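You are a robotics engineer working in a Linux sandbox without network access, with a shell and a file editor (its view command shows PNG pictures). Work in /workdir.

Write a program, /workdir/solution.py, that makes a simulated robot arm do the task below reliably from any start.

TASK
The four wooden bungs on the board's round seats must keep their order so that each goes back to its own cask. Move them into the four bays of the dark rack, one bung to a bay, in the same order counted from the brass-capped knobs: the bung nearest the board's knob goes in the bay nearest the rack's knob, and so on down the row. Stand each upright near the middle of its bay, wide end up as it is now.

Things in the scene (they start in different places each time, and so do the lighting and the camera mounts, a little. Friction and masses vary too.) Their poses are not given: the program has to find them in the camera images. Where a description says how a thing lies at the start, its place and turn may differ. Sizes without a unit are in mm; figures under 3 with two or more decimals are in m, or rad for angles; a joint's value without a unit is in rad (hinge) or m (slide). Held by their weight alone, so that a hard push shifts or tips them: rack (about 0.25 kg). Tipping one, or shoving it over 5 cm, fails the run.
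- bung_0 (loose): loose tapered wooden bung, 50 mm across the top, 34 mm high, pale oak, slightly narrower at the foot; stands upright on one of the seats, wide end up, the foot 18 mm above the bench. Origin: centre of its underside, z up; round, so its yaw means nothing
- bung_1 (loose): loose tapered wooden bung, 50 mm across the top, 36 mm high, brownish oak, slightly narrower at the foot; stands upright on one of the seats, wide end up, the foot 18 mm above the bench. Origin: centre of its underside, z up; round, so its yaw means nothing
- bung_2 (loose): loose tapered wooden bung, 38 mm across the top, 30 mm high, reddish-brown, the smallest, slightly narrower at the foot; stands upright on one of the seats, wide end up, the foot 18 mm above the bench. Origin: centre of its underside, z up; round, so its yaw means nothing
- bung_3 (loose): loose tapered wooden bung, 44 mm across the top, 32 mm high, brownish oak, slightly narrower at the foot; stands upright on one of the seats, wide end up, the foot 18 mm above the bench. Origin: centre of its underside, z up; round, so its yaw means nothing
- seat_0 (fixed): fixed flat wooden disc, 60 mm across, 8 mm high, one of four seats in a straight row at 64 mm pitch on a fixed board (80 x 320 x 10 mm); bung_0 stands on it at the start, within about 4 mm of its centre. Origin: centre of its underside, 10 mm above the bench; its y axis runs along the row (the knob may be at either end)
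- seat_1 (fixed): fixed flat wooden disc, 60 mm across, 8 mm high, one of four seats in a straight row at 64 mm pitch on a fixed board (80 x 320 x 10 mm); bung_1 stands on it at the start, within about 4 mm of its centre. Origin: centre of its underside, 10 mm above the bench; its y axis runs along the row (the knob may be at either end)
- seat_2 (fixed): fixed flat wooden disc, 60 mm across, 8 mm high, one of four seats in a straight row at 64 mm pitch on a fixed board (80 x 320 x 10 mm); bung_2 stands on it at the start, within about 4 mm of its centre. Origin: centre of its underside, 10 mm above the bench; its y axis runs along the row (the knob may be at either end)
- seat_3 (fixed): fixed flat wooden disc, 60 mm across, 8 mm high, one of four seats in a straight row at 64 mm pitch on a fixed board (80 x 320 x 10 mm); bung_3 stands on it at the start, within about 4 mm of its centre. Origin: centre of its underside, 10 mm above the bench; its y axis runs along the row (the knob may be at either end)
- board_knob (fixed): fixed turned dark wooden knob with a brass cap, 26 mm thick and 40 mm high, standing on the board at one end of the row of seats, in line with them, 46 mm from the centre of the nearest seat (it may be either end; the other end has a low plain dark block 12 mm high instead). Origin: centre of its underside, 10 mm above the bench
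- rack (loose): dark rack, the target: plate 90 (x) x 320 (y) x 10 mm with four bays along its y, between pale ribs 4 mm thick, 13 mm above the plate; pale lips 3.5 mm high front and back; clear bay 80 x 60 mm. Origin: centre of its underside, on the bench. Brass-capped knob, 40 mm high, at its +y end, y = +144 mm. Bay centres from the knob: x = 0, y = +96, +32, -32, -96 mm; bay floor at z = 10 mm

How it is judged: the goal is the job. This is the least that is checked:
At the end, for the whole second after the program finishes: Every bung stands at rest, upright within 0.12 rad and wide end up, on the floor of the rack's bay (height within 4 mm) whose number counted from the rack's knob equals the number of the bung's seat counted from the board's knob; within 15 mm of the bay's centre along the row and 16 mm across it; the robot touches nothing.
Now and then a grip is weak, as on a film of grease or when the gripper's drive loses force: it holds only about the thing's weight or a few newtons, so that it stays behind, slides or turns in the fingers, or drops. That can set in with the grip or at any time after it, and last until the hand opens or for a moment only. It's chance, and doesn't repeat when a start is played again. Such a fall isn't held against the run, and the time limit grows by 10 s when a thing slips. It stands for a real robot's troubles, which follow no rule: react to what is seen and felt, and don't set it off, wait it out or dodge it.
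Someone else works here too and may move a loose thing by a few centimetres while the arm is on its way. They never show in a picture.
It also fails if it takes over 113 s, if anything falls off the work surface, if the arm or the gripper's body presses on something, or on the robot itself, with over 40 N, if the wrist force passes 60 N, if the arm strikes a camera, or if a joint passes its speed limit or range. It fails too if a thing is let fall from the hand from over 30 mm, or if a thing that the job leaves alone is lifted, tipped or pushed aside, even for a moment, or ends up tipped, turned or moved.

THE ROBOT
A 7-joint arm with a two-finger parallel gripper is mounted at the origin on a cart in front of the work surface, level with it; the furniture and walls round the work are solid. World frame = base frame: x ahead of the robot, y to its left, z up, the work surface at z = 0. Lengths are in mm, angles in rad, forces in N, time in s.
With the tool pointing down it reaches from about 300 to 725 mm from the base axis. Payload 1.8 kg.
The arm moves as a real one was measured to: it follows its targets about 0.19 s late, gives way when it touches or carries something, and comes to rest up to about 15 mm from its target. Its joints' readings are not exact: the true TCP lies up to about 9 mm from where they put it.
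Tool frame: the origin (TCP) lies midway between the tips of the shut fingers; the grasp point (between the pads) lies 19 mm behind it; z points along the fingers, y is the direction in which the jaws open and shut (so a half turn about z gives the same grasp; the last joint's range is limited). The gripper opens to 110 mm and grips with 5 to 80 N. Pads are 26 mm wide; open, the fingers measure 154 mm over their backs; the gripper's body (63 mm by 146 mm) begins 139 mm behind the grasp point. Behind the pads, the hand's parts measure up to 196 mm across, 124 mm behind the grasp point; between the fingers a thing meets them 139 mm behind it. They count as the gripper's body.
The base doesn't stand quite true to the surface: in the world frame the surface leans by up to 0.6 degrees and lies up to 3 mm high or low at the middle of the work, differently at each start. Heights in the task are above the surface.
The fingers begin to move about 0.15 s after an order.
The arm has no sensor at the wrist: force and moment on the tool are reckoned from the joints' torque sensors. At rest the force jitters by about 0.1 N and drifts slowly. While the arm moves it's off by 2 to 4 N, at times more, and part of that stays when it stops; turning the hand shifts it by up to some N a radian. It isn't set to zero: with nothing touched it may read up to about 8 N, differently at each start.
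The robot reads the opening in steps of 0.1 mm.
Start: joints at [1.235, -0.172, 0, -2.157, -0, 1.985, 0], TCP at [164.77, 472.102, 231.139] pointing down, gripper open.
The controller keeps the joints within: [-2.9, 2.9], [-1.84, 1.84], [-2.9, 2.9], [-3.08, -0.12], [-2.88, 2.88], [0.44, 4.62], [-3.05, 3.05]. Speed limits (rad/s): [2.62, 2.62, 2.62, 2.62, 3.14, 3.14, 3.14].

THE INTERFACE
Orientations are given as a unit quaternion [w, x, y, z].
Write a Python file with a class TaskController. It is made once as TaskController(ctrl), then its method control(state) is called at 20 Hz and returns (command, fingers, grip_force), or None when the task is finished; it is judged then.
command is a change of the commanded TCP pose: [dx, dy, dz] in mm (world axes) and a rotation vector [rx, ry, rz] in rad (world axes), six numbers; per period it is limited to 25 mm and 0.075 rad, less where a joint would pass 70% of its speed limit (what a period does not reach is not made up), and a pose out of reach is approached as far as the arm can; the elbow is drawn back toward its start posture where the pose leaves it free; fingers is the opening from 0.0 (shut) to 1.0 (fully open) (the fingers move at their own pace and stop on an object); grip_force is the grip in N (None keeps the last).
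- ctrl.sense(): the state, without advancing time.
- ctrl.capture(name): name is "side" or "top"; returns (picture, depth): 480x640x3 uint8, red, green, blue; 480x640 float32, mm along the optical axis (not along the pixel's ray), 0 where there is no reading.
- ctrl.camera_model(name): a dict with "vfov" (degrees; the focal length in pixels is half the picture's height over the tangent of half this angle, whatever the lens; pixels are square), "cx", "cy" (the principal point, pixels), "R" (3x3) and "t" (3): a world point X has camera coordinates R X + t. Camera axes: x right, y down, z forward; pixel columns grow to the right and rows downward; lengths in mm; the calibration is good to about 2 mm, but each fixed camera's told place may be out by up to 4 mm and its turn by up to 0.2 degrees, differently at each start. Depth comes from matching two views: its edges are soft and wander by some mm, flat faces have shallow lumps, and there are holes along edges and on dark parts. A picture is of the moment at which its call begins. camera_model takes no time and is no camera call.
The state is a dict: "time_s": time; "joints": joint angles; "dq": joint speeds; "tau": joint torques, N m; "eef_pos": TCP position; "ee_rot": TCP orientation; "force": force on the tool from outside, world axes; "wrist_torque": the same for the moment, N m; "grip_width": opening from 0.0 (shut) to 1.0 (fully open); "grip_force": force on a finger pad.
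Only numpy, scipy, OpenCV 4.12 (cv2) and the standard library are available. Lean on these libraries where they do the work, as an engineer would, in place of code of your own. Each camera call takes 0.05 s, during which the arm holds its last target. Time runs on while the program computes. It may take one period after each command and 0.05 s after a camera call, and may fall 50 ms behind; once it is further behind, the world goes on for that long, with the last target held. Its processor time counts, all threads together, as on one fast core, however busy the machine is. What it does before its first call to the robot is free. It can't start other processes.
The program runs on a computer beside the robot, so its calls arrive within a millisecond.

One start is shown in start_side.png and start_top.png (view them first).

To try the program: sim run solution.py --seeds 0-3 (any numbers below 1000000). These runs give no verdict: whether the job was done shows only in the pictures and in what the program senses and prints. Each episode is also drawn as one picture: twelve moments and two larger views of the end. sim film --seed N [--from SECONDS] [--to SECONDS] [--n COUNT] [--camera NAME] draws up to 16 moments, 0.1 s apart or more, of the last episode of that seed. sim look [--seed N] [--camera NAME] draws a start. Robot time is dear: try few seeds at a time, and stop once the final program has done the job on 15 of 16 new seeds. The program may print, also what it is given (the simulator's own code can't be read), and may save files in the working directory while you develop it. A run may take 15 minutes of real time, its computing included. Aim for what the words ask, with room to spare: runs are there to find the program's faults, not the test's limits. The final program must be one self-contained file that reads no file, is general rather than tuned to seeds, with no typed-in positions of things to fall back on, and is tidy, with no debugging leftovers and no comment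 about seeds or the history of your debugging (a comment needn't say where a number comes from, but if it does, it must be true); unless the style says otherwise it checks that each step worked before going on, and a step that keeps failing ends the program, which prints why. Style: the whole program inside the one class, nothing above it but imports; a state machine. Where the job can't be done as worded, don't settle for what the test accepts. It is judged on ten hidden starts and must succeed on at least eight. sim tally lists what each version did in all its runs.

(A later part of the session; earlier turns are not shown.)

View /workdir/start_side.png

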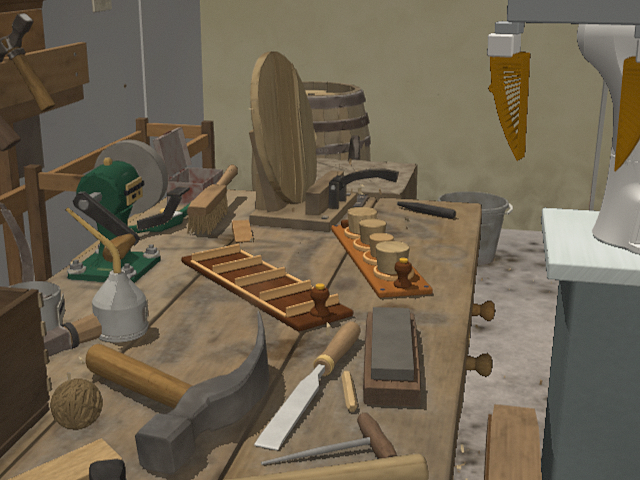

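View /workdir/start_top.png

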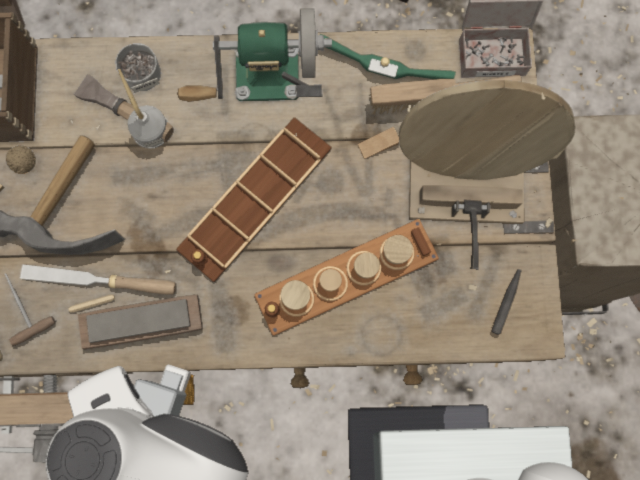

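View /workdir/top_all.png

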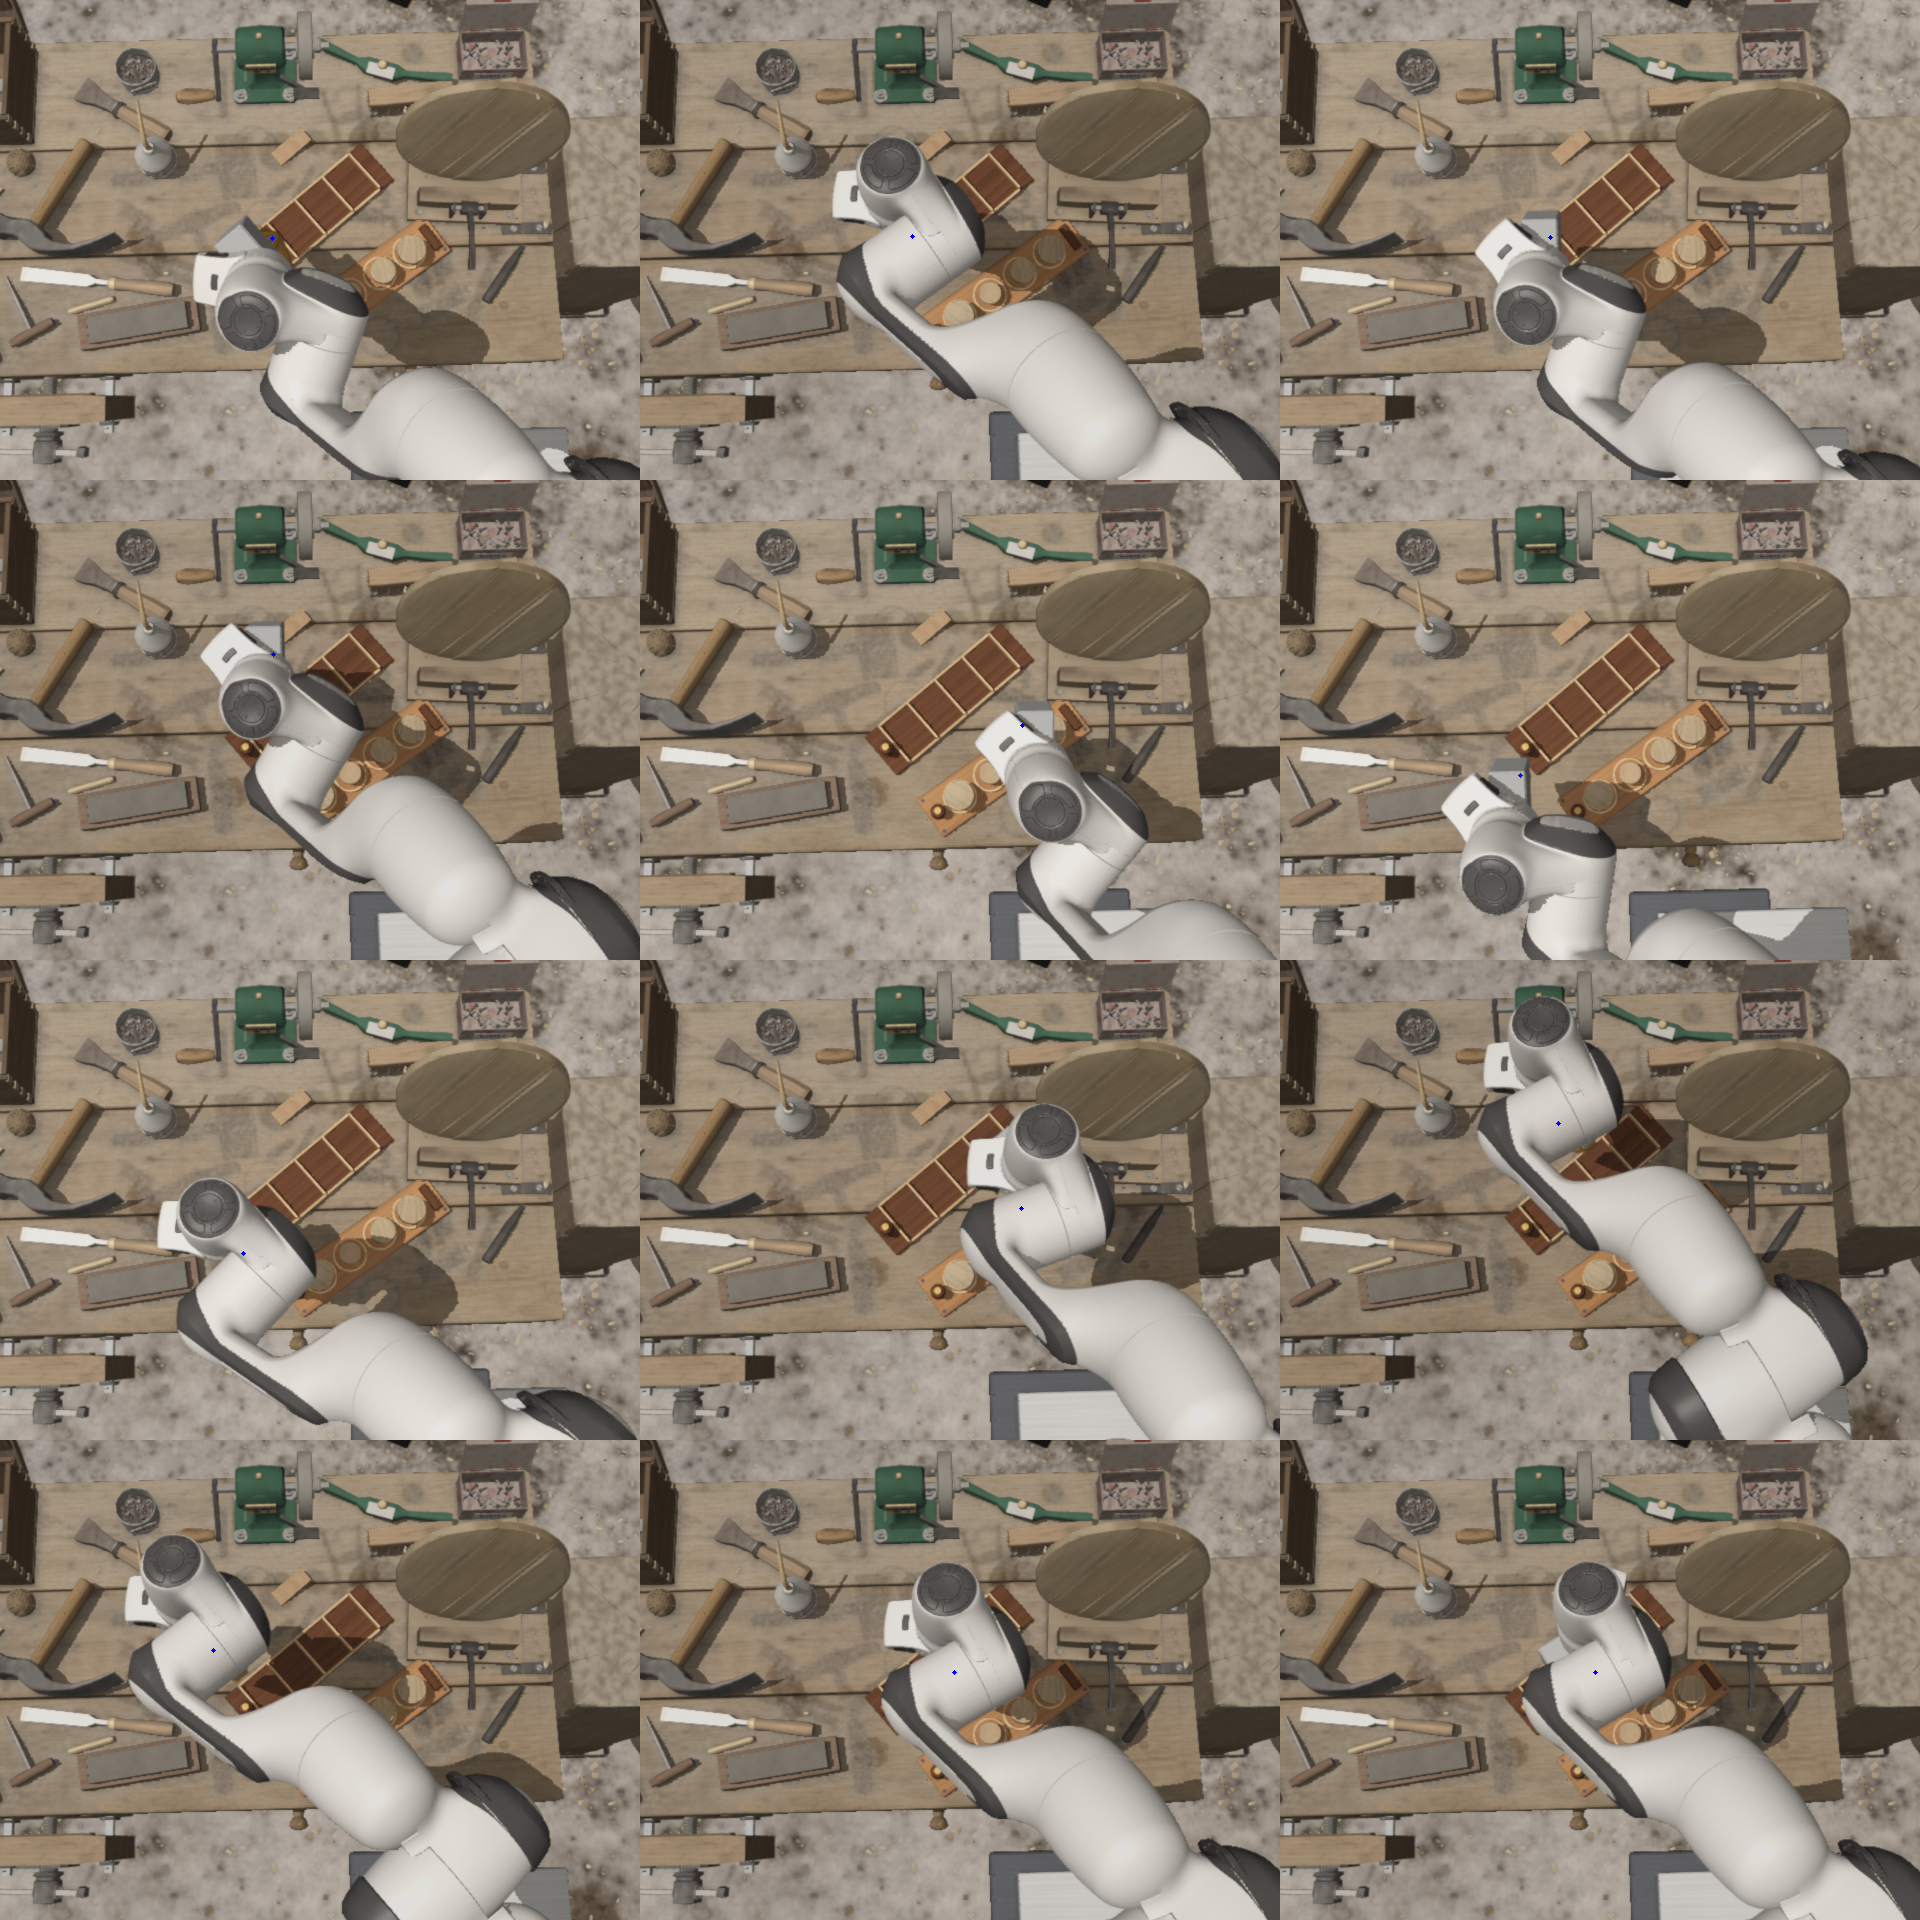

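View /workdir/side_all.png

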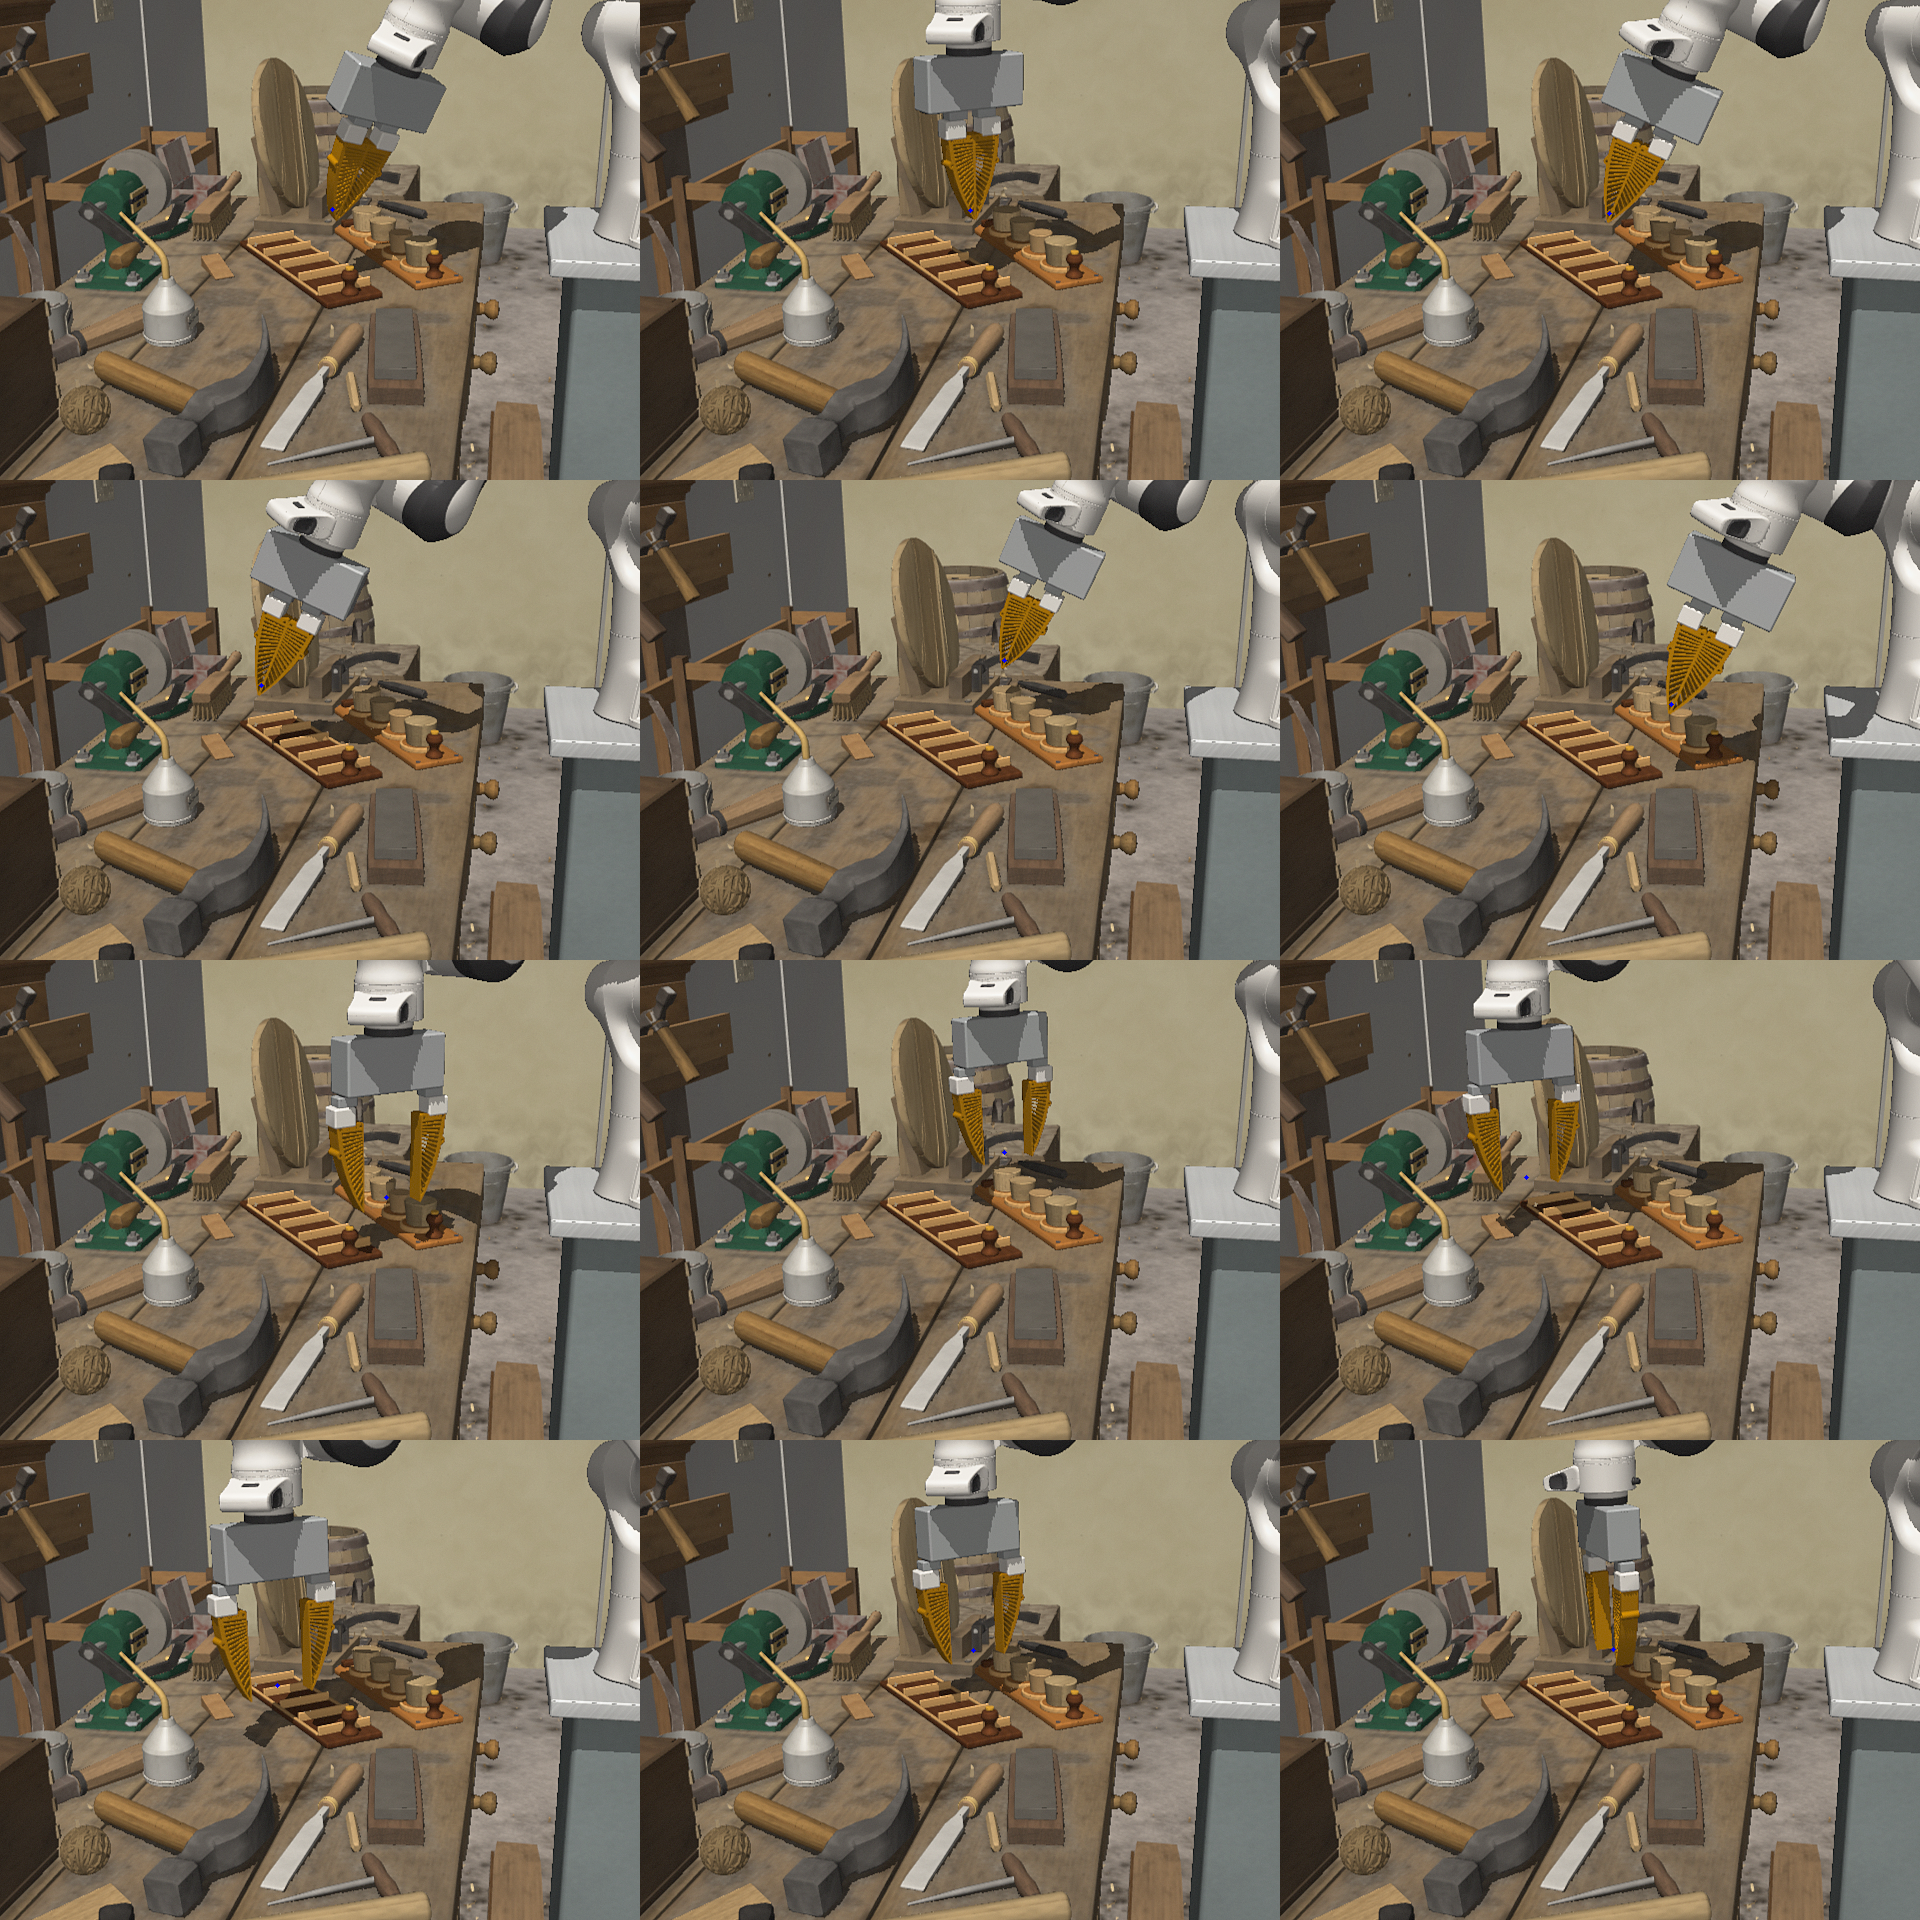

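```bash
cd /workdir; cat > v3.py <<'E'
import pickle,numpy as np,cv2,glob
D=[pickle.load(open('data/s%02d.pkl'%k,'rb')) for k in range(8)]
def chroma(im):
    f=im.astype('f4')+4
    a=np.log(f[...,0]/f[...,1]);b=np.log(f[...,1]/f[...,2])
    g=lambda x,lo,hi:cv2.cvtColor(np.clip((x-lo)/(hi-lo)*255,0,255).astype('u1'),cv2.COLOR_GRAY2BGR)
    return np.hstack([im[...,::-1],g(a,0,.8),g(b,0,1.2)])
rows=[chroma(D[k]['top'][0][0][110:370,170:460]) for k in (0,2,6)]
cv2.imwrite('a.png',cv2.resize(np.vstack(rows),None,fx=2.2,fy=2.2,interpolation=cv2.INTER_CUBIC))
S=[pickle.load(open(f,'rb')) for f in sorted(glob.glob('d2/s*'))]
rows=[chroma(S[k]['side'][0][110:320,200:470]) for k in (3,7,10,15)]
cv2.imwrite('b.png',cv2.resize(np.vstack(rows),None,fx=2.4,fy=2.4,interpolation=cv2.INTER_CUBIC))
E
python3 v3.py
```

View /workdir/a.png

View /workdir/b.png

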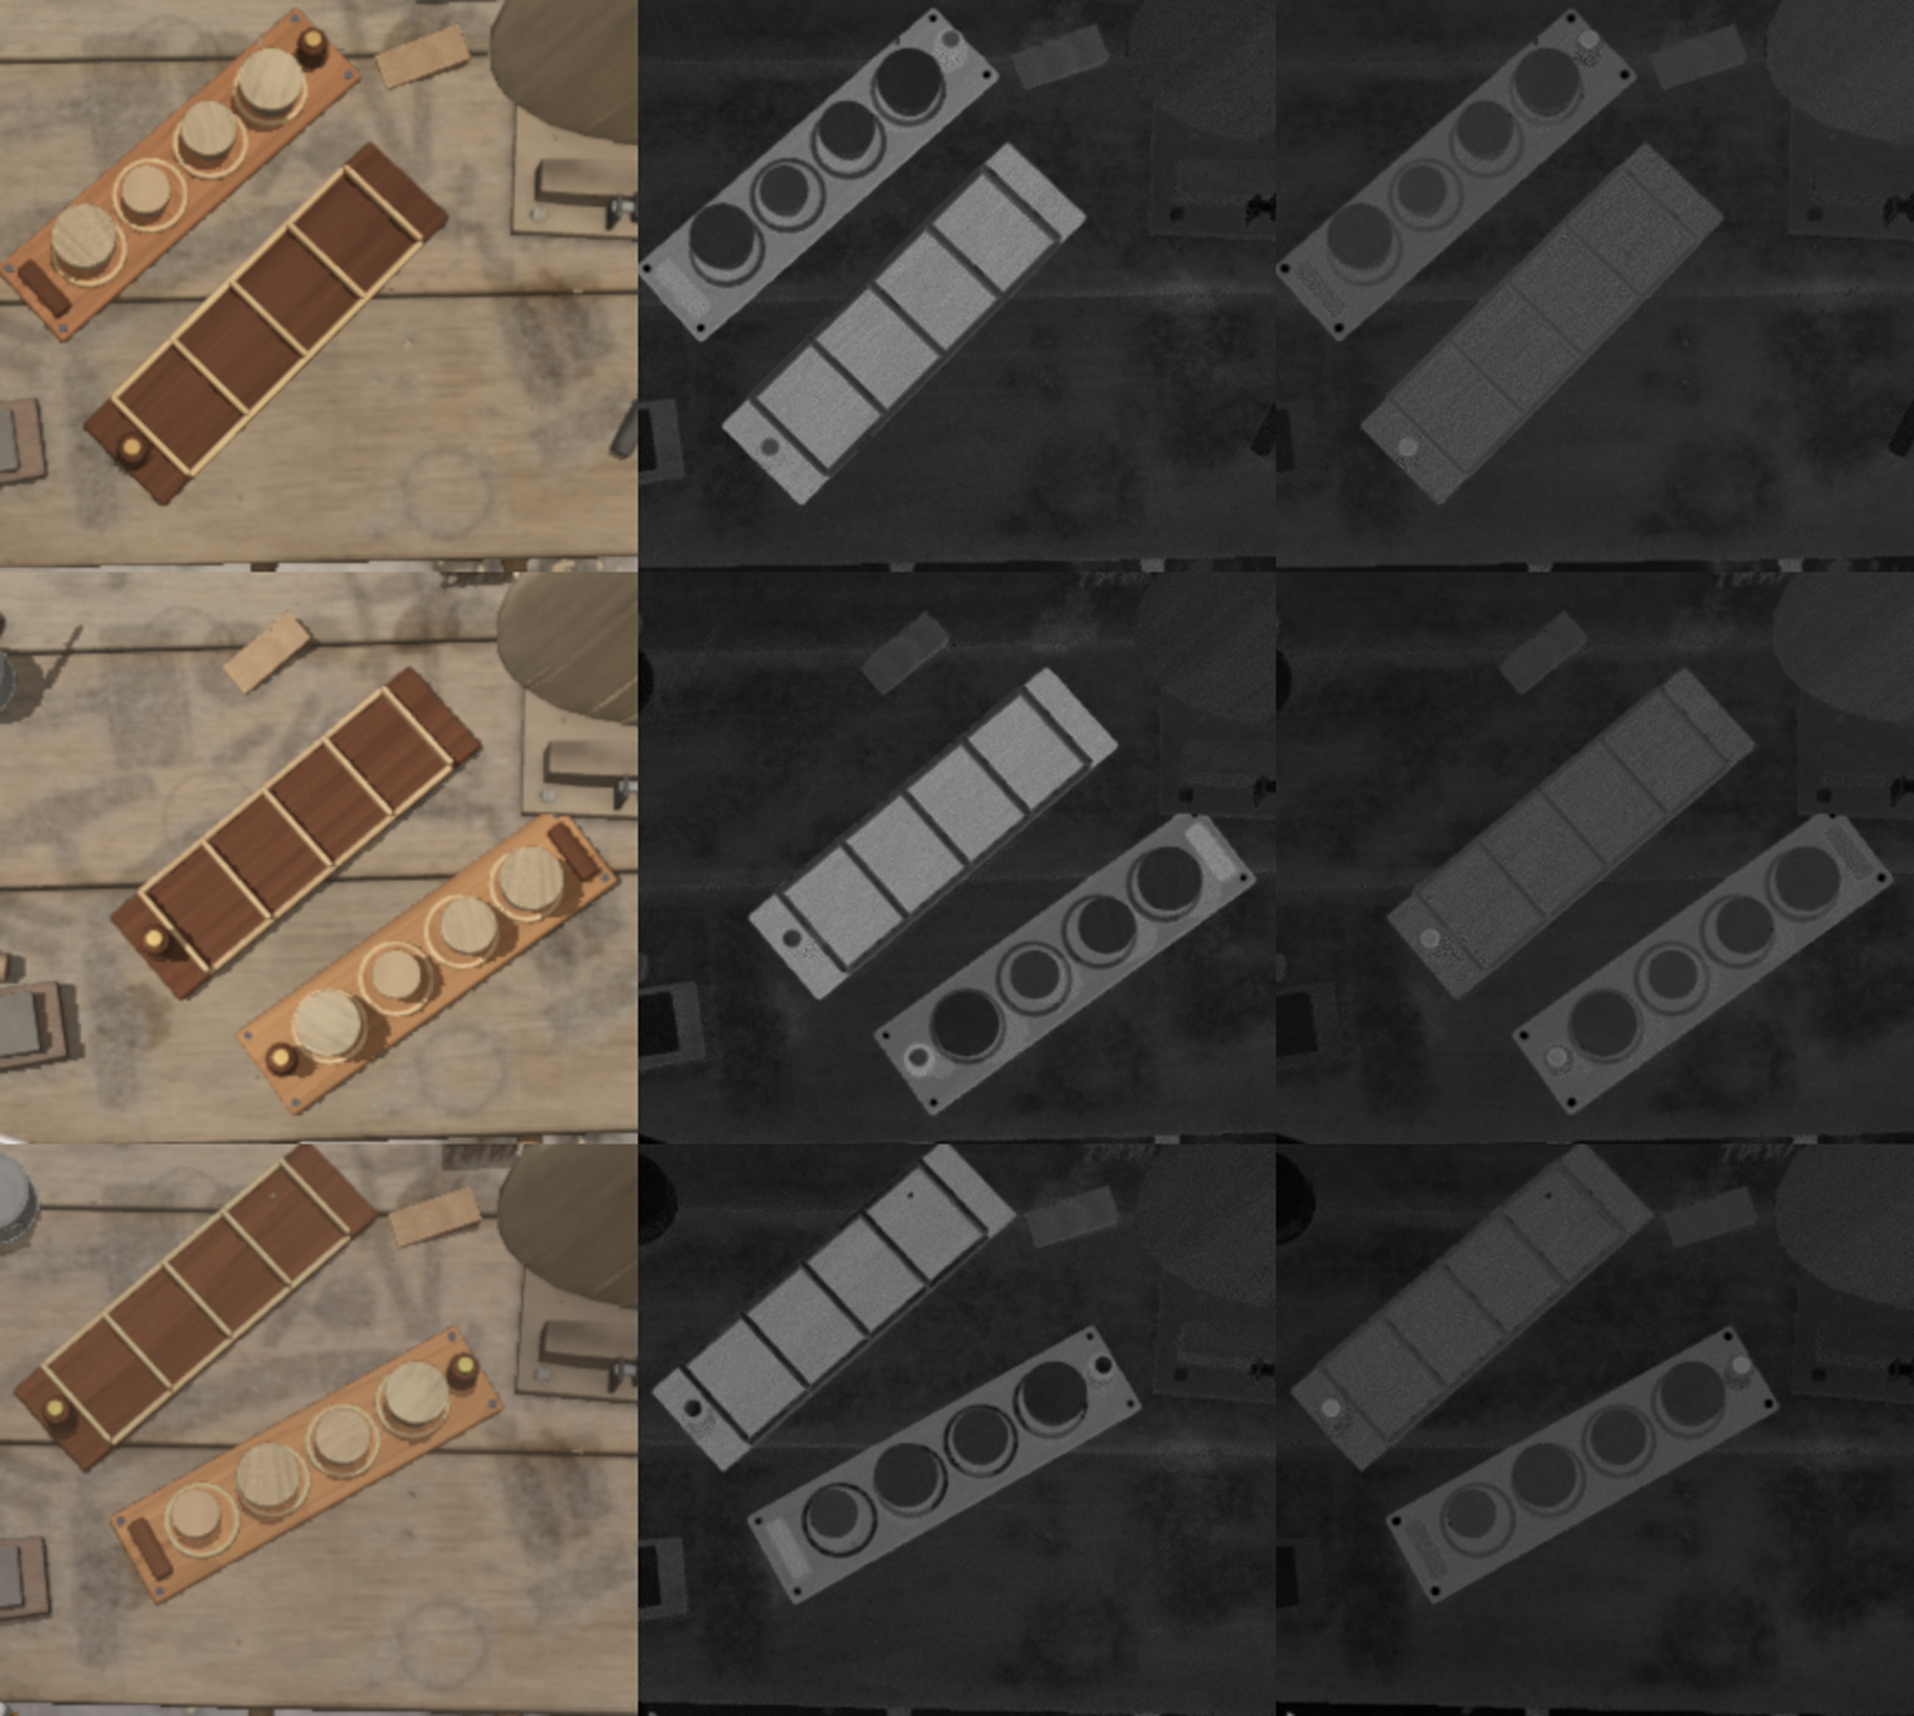

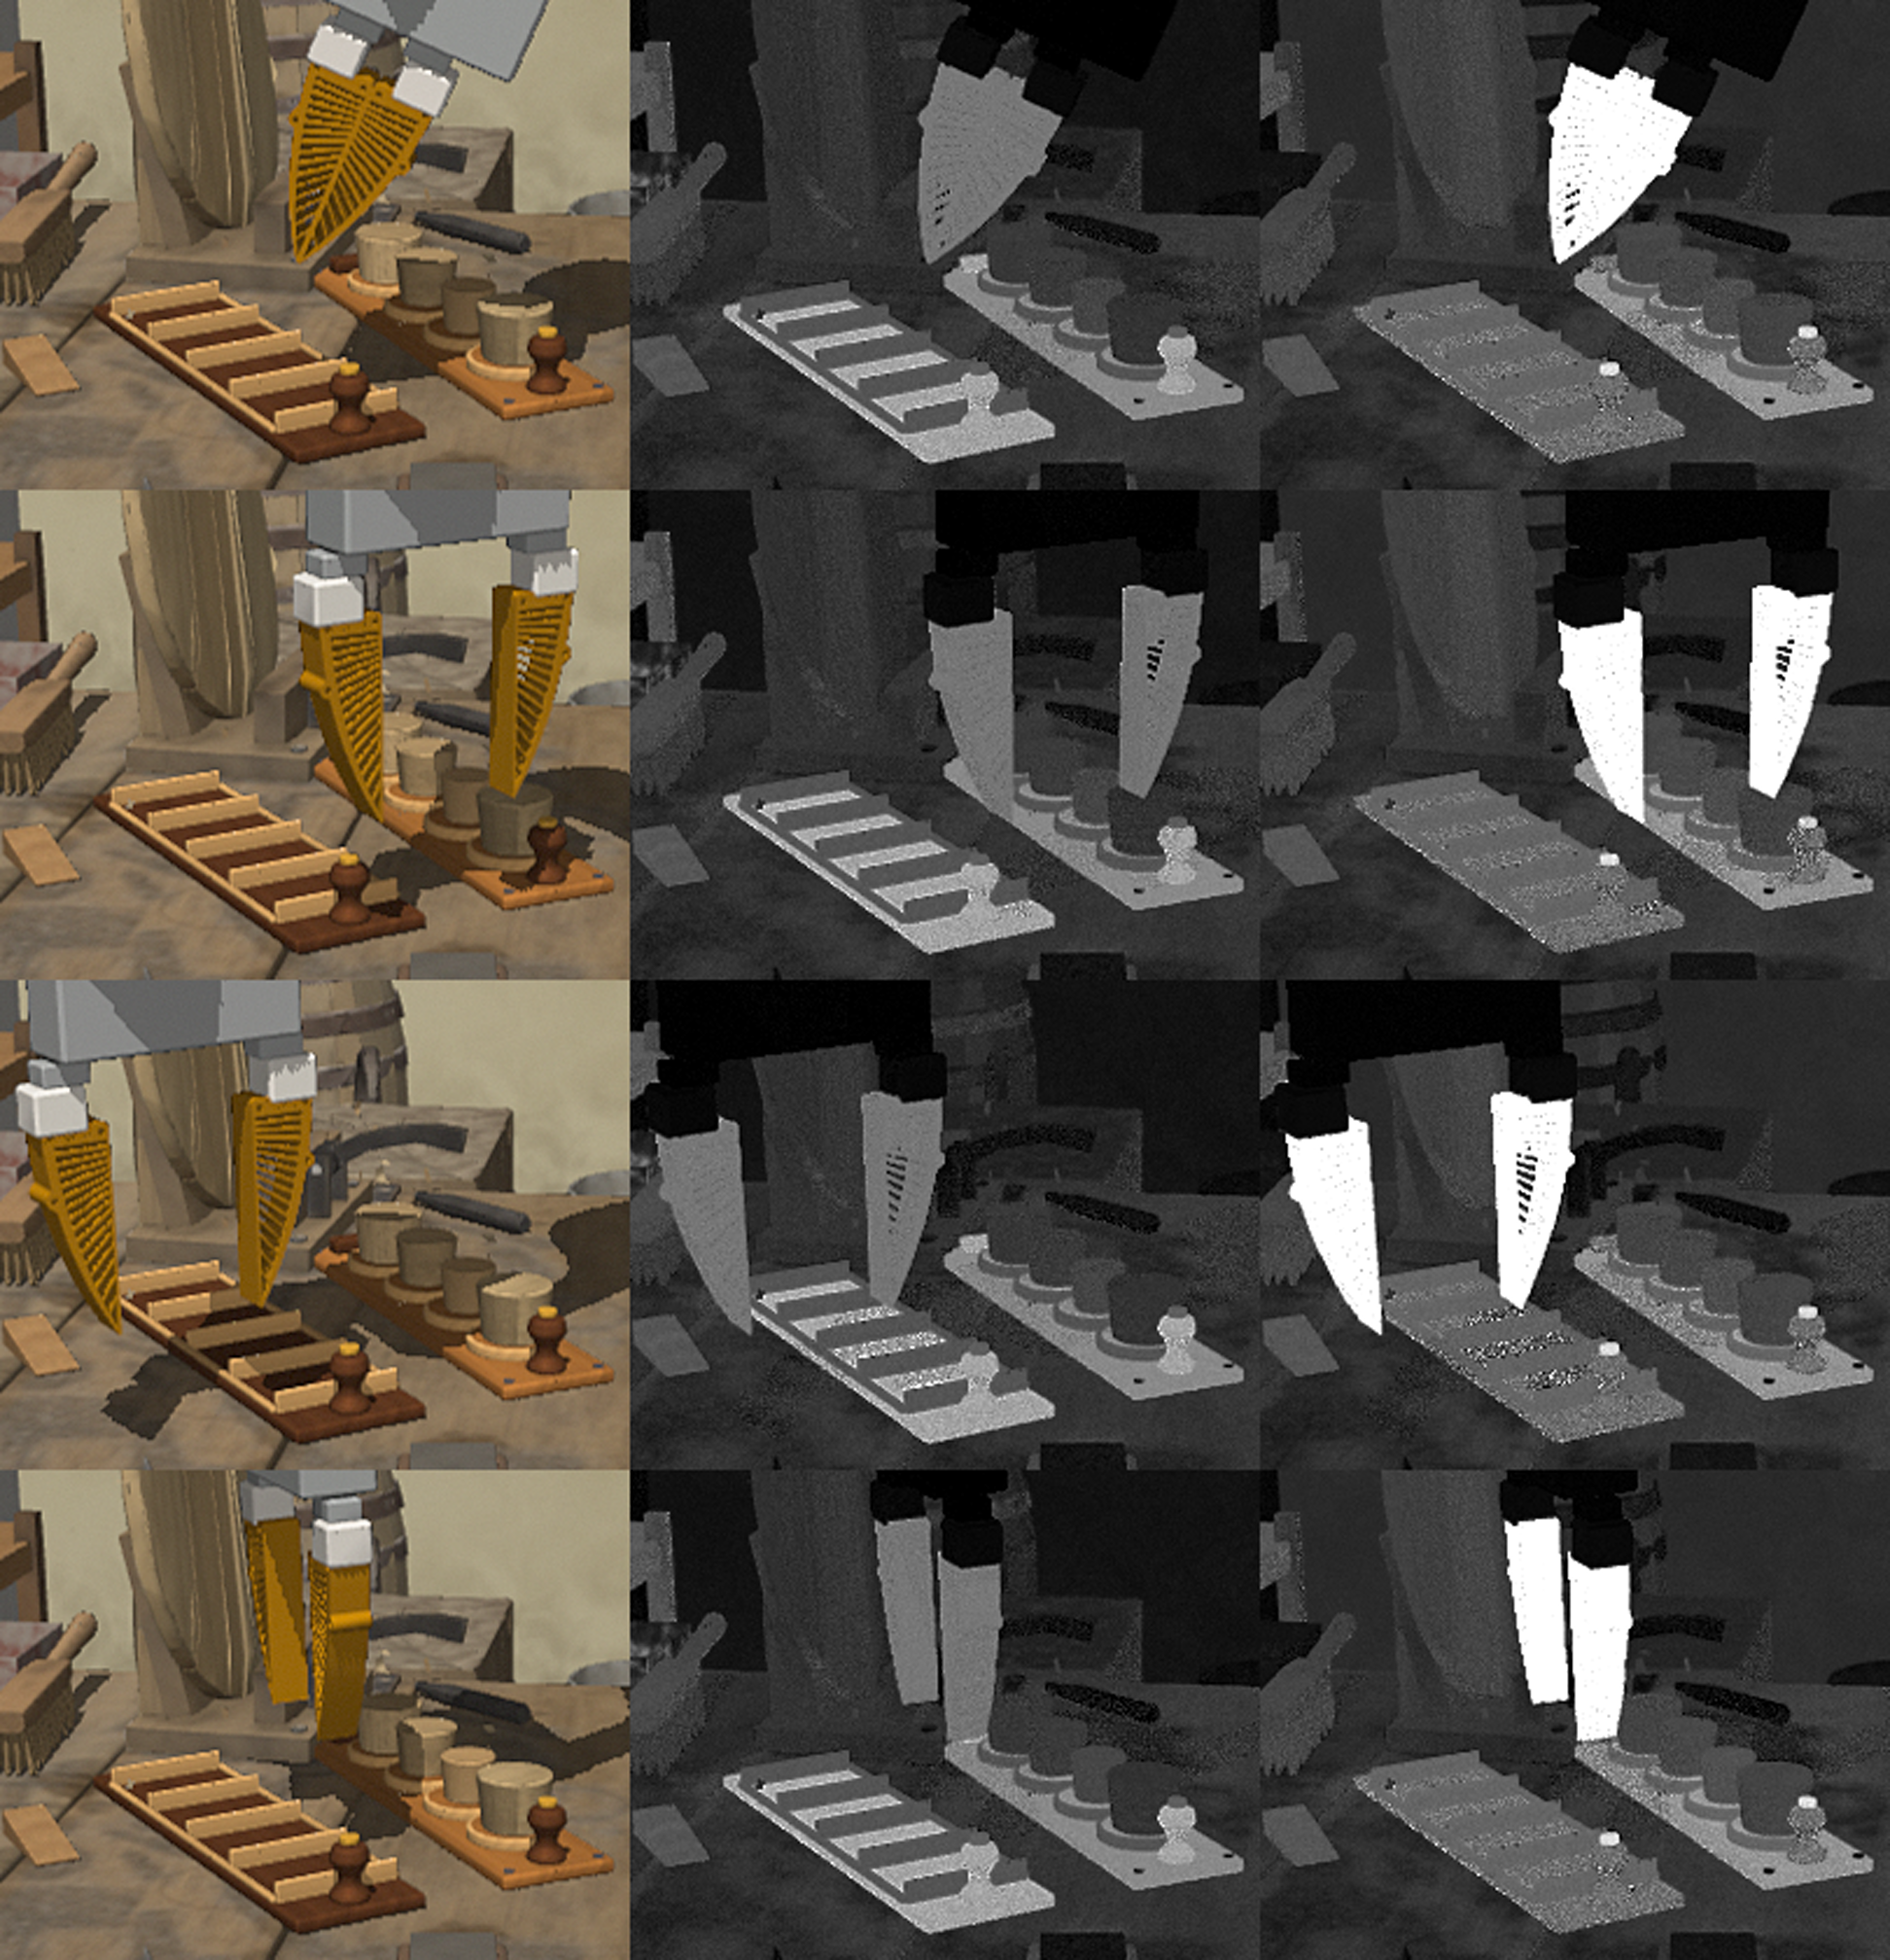

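```bash
cd /workdir; cat > ff.py <<'E'
import pickle,numpy as np,cv2,glob
from scipy.spatial.transform import Rotation as Ro
from scipy.optimize import least_squares
np.set_printoptions(precision=1,suppress=True,linewidth=150)
d=pickle.load(open('d2/log.pkl','rb'));S=[pickle.load(open(f,'rb')) for f in sorted(glob.glob('d2/s*'))][1:]
m=d['side_m'];f=240/np.tan(np.radians(m['vfov'])/2)
def proj(P):
    c=P@m['R'].T+m['t'];return c[:,:2]/c[:,2:]*f+[m['cx'],m['cy']]
ss=np.array([0,20,40,60,80,100.])
C=[]
for s in S:
    im=s['side'][0].astype('f4')+4;b=np.log(im[...,1]/im[...,2]);M=(b>1.25).astype('u1')
    M=cv2.morphologyEx(M,cv2.MORPH_OPEN,np.ones((2,2)),anchor=(0,0)) if 0 else M
    big=cv2.resize(cv2.GaussianBlur(M.astype('f4'),(0,0),.6),None,fx=4,fy=4)>.5
    cs=[c[:,0] for c in cv2.findContours(big.astype('u1'),cv2.RETR_EXTERNAL,cv2.CHAIN_APPROX_NONE)[0] if cv2.contourArea(c)>8000]
    c=(np.vstack(cs)[::3]+.5)/4-.5
    R=Ro.from_quat(s['st']['ee_rot'],scalar_first=True).as_matrix();p=s['st']['eef_pos']
    a,bb=proj(np.array([p,p-R[:,2]*68]));t=(c-a)@(bb-a)/((bb-a)@(bb-a))
    C.append((c[t<1],R,p,s['st']['grip_width']*55))
def res(x):
    th,w,inn=x[:6],x[6:8],x[8:10];out=[]
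    for k,(c,R,p,g) in enumerate(C):
        off=x[10+2*k:12+2*k]@m['R'][:2];ds=[]
        for sg in(1,-1):
            P=np.array([[e*(w[0]+w[1]*s/100),sg*(g+y),-s] for s,t in zip(ss,th) for e in(1,-1) for y in(inn[0]+inn[1]*s/100,t)])
            H=cv2.convexHull(proj(P@R.T+p+off).astype('f4'))
            ds.append([cv2.pointPolygonTest(H,(float(u),float(v)),True) for u,v in c])
        out.append(np.max(ds,0))
    return np.concatenate(out)
x=np.r_[2,11,20,27,32,36,9,4,0,0,np.zeros(2*len(C))]
r=least_squares(lambda z:res(z-100),x+100,diff_step=1e-3,loss='soft_l1',f_scale=.5,max_nfev=25);x=r.x-100
print(x[:10],np.std(r.fun));
for k,(c,R,p,g) in enumerate(C):print(p,round(g),x[10+2*k:12+2*k])
E
python3 ff.py
```

```text
[ 1.2 12.6 21.9 27.5 27.9 43.4 13.  -1.9  0.7  0.1] 0.5305142311334023
[470.1 327.8 111. ] 0 [-0.7  8.1]
[473.7 327.6 109.3] 0 [0.3 8.4]
[474.1 330.3 106.5] 0 [-0.8  8.2]
[578.4 322.8 111.3] 0 [-0.1  8.8]
[454.6 148.7 107.9] 0 [-1.3  8.4]
[378.6 380.9 109.5] 0 [-1.4  8.1]
[385.3 377.6  89.1] 44 [0.3 8.2]
[453.8 149.   87.5] 44 [-0.6  8.8]
[603.5 316.   89.7] 44 [0.2 9.7]
[527.5 426.1  86.8] 44 [0.7 9. ]
[530.2 422.8  86.8] 44 [0.7 9.2]
[532.8 419.4  86.7] 44 [0.7 9.1]
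[530.7 417.4  84. ] 44 [0.7 9. ]
[482.9 258.   88.5] 44 [-0.1  8.7]
[484.  256.2  88.6] 44 [-0.2  9.4]
```

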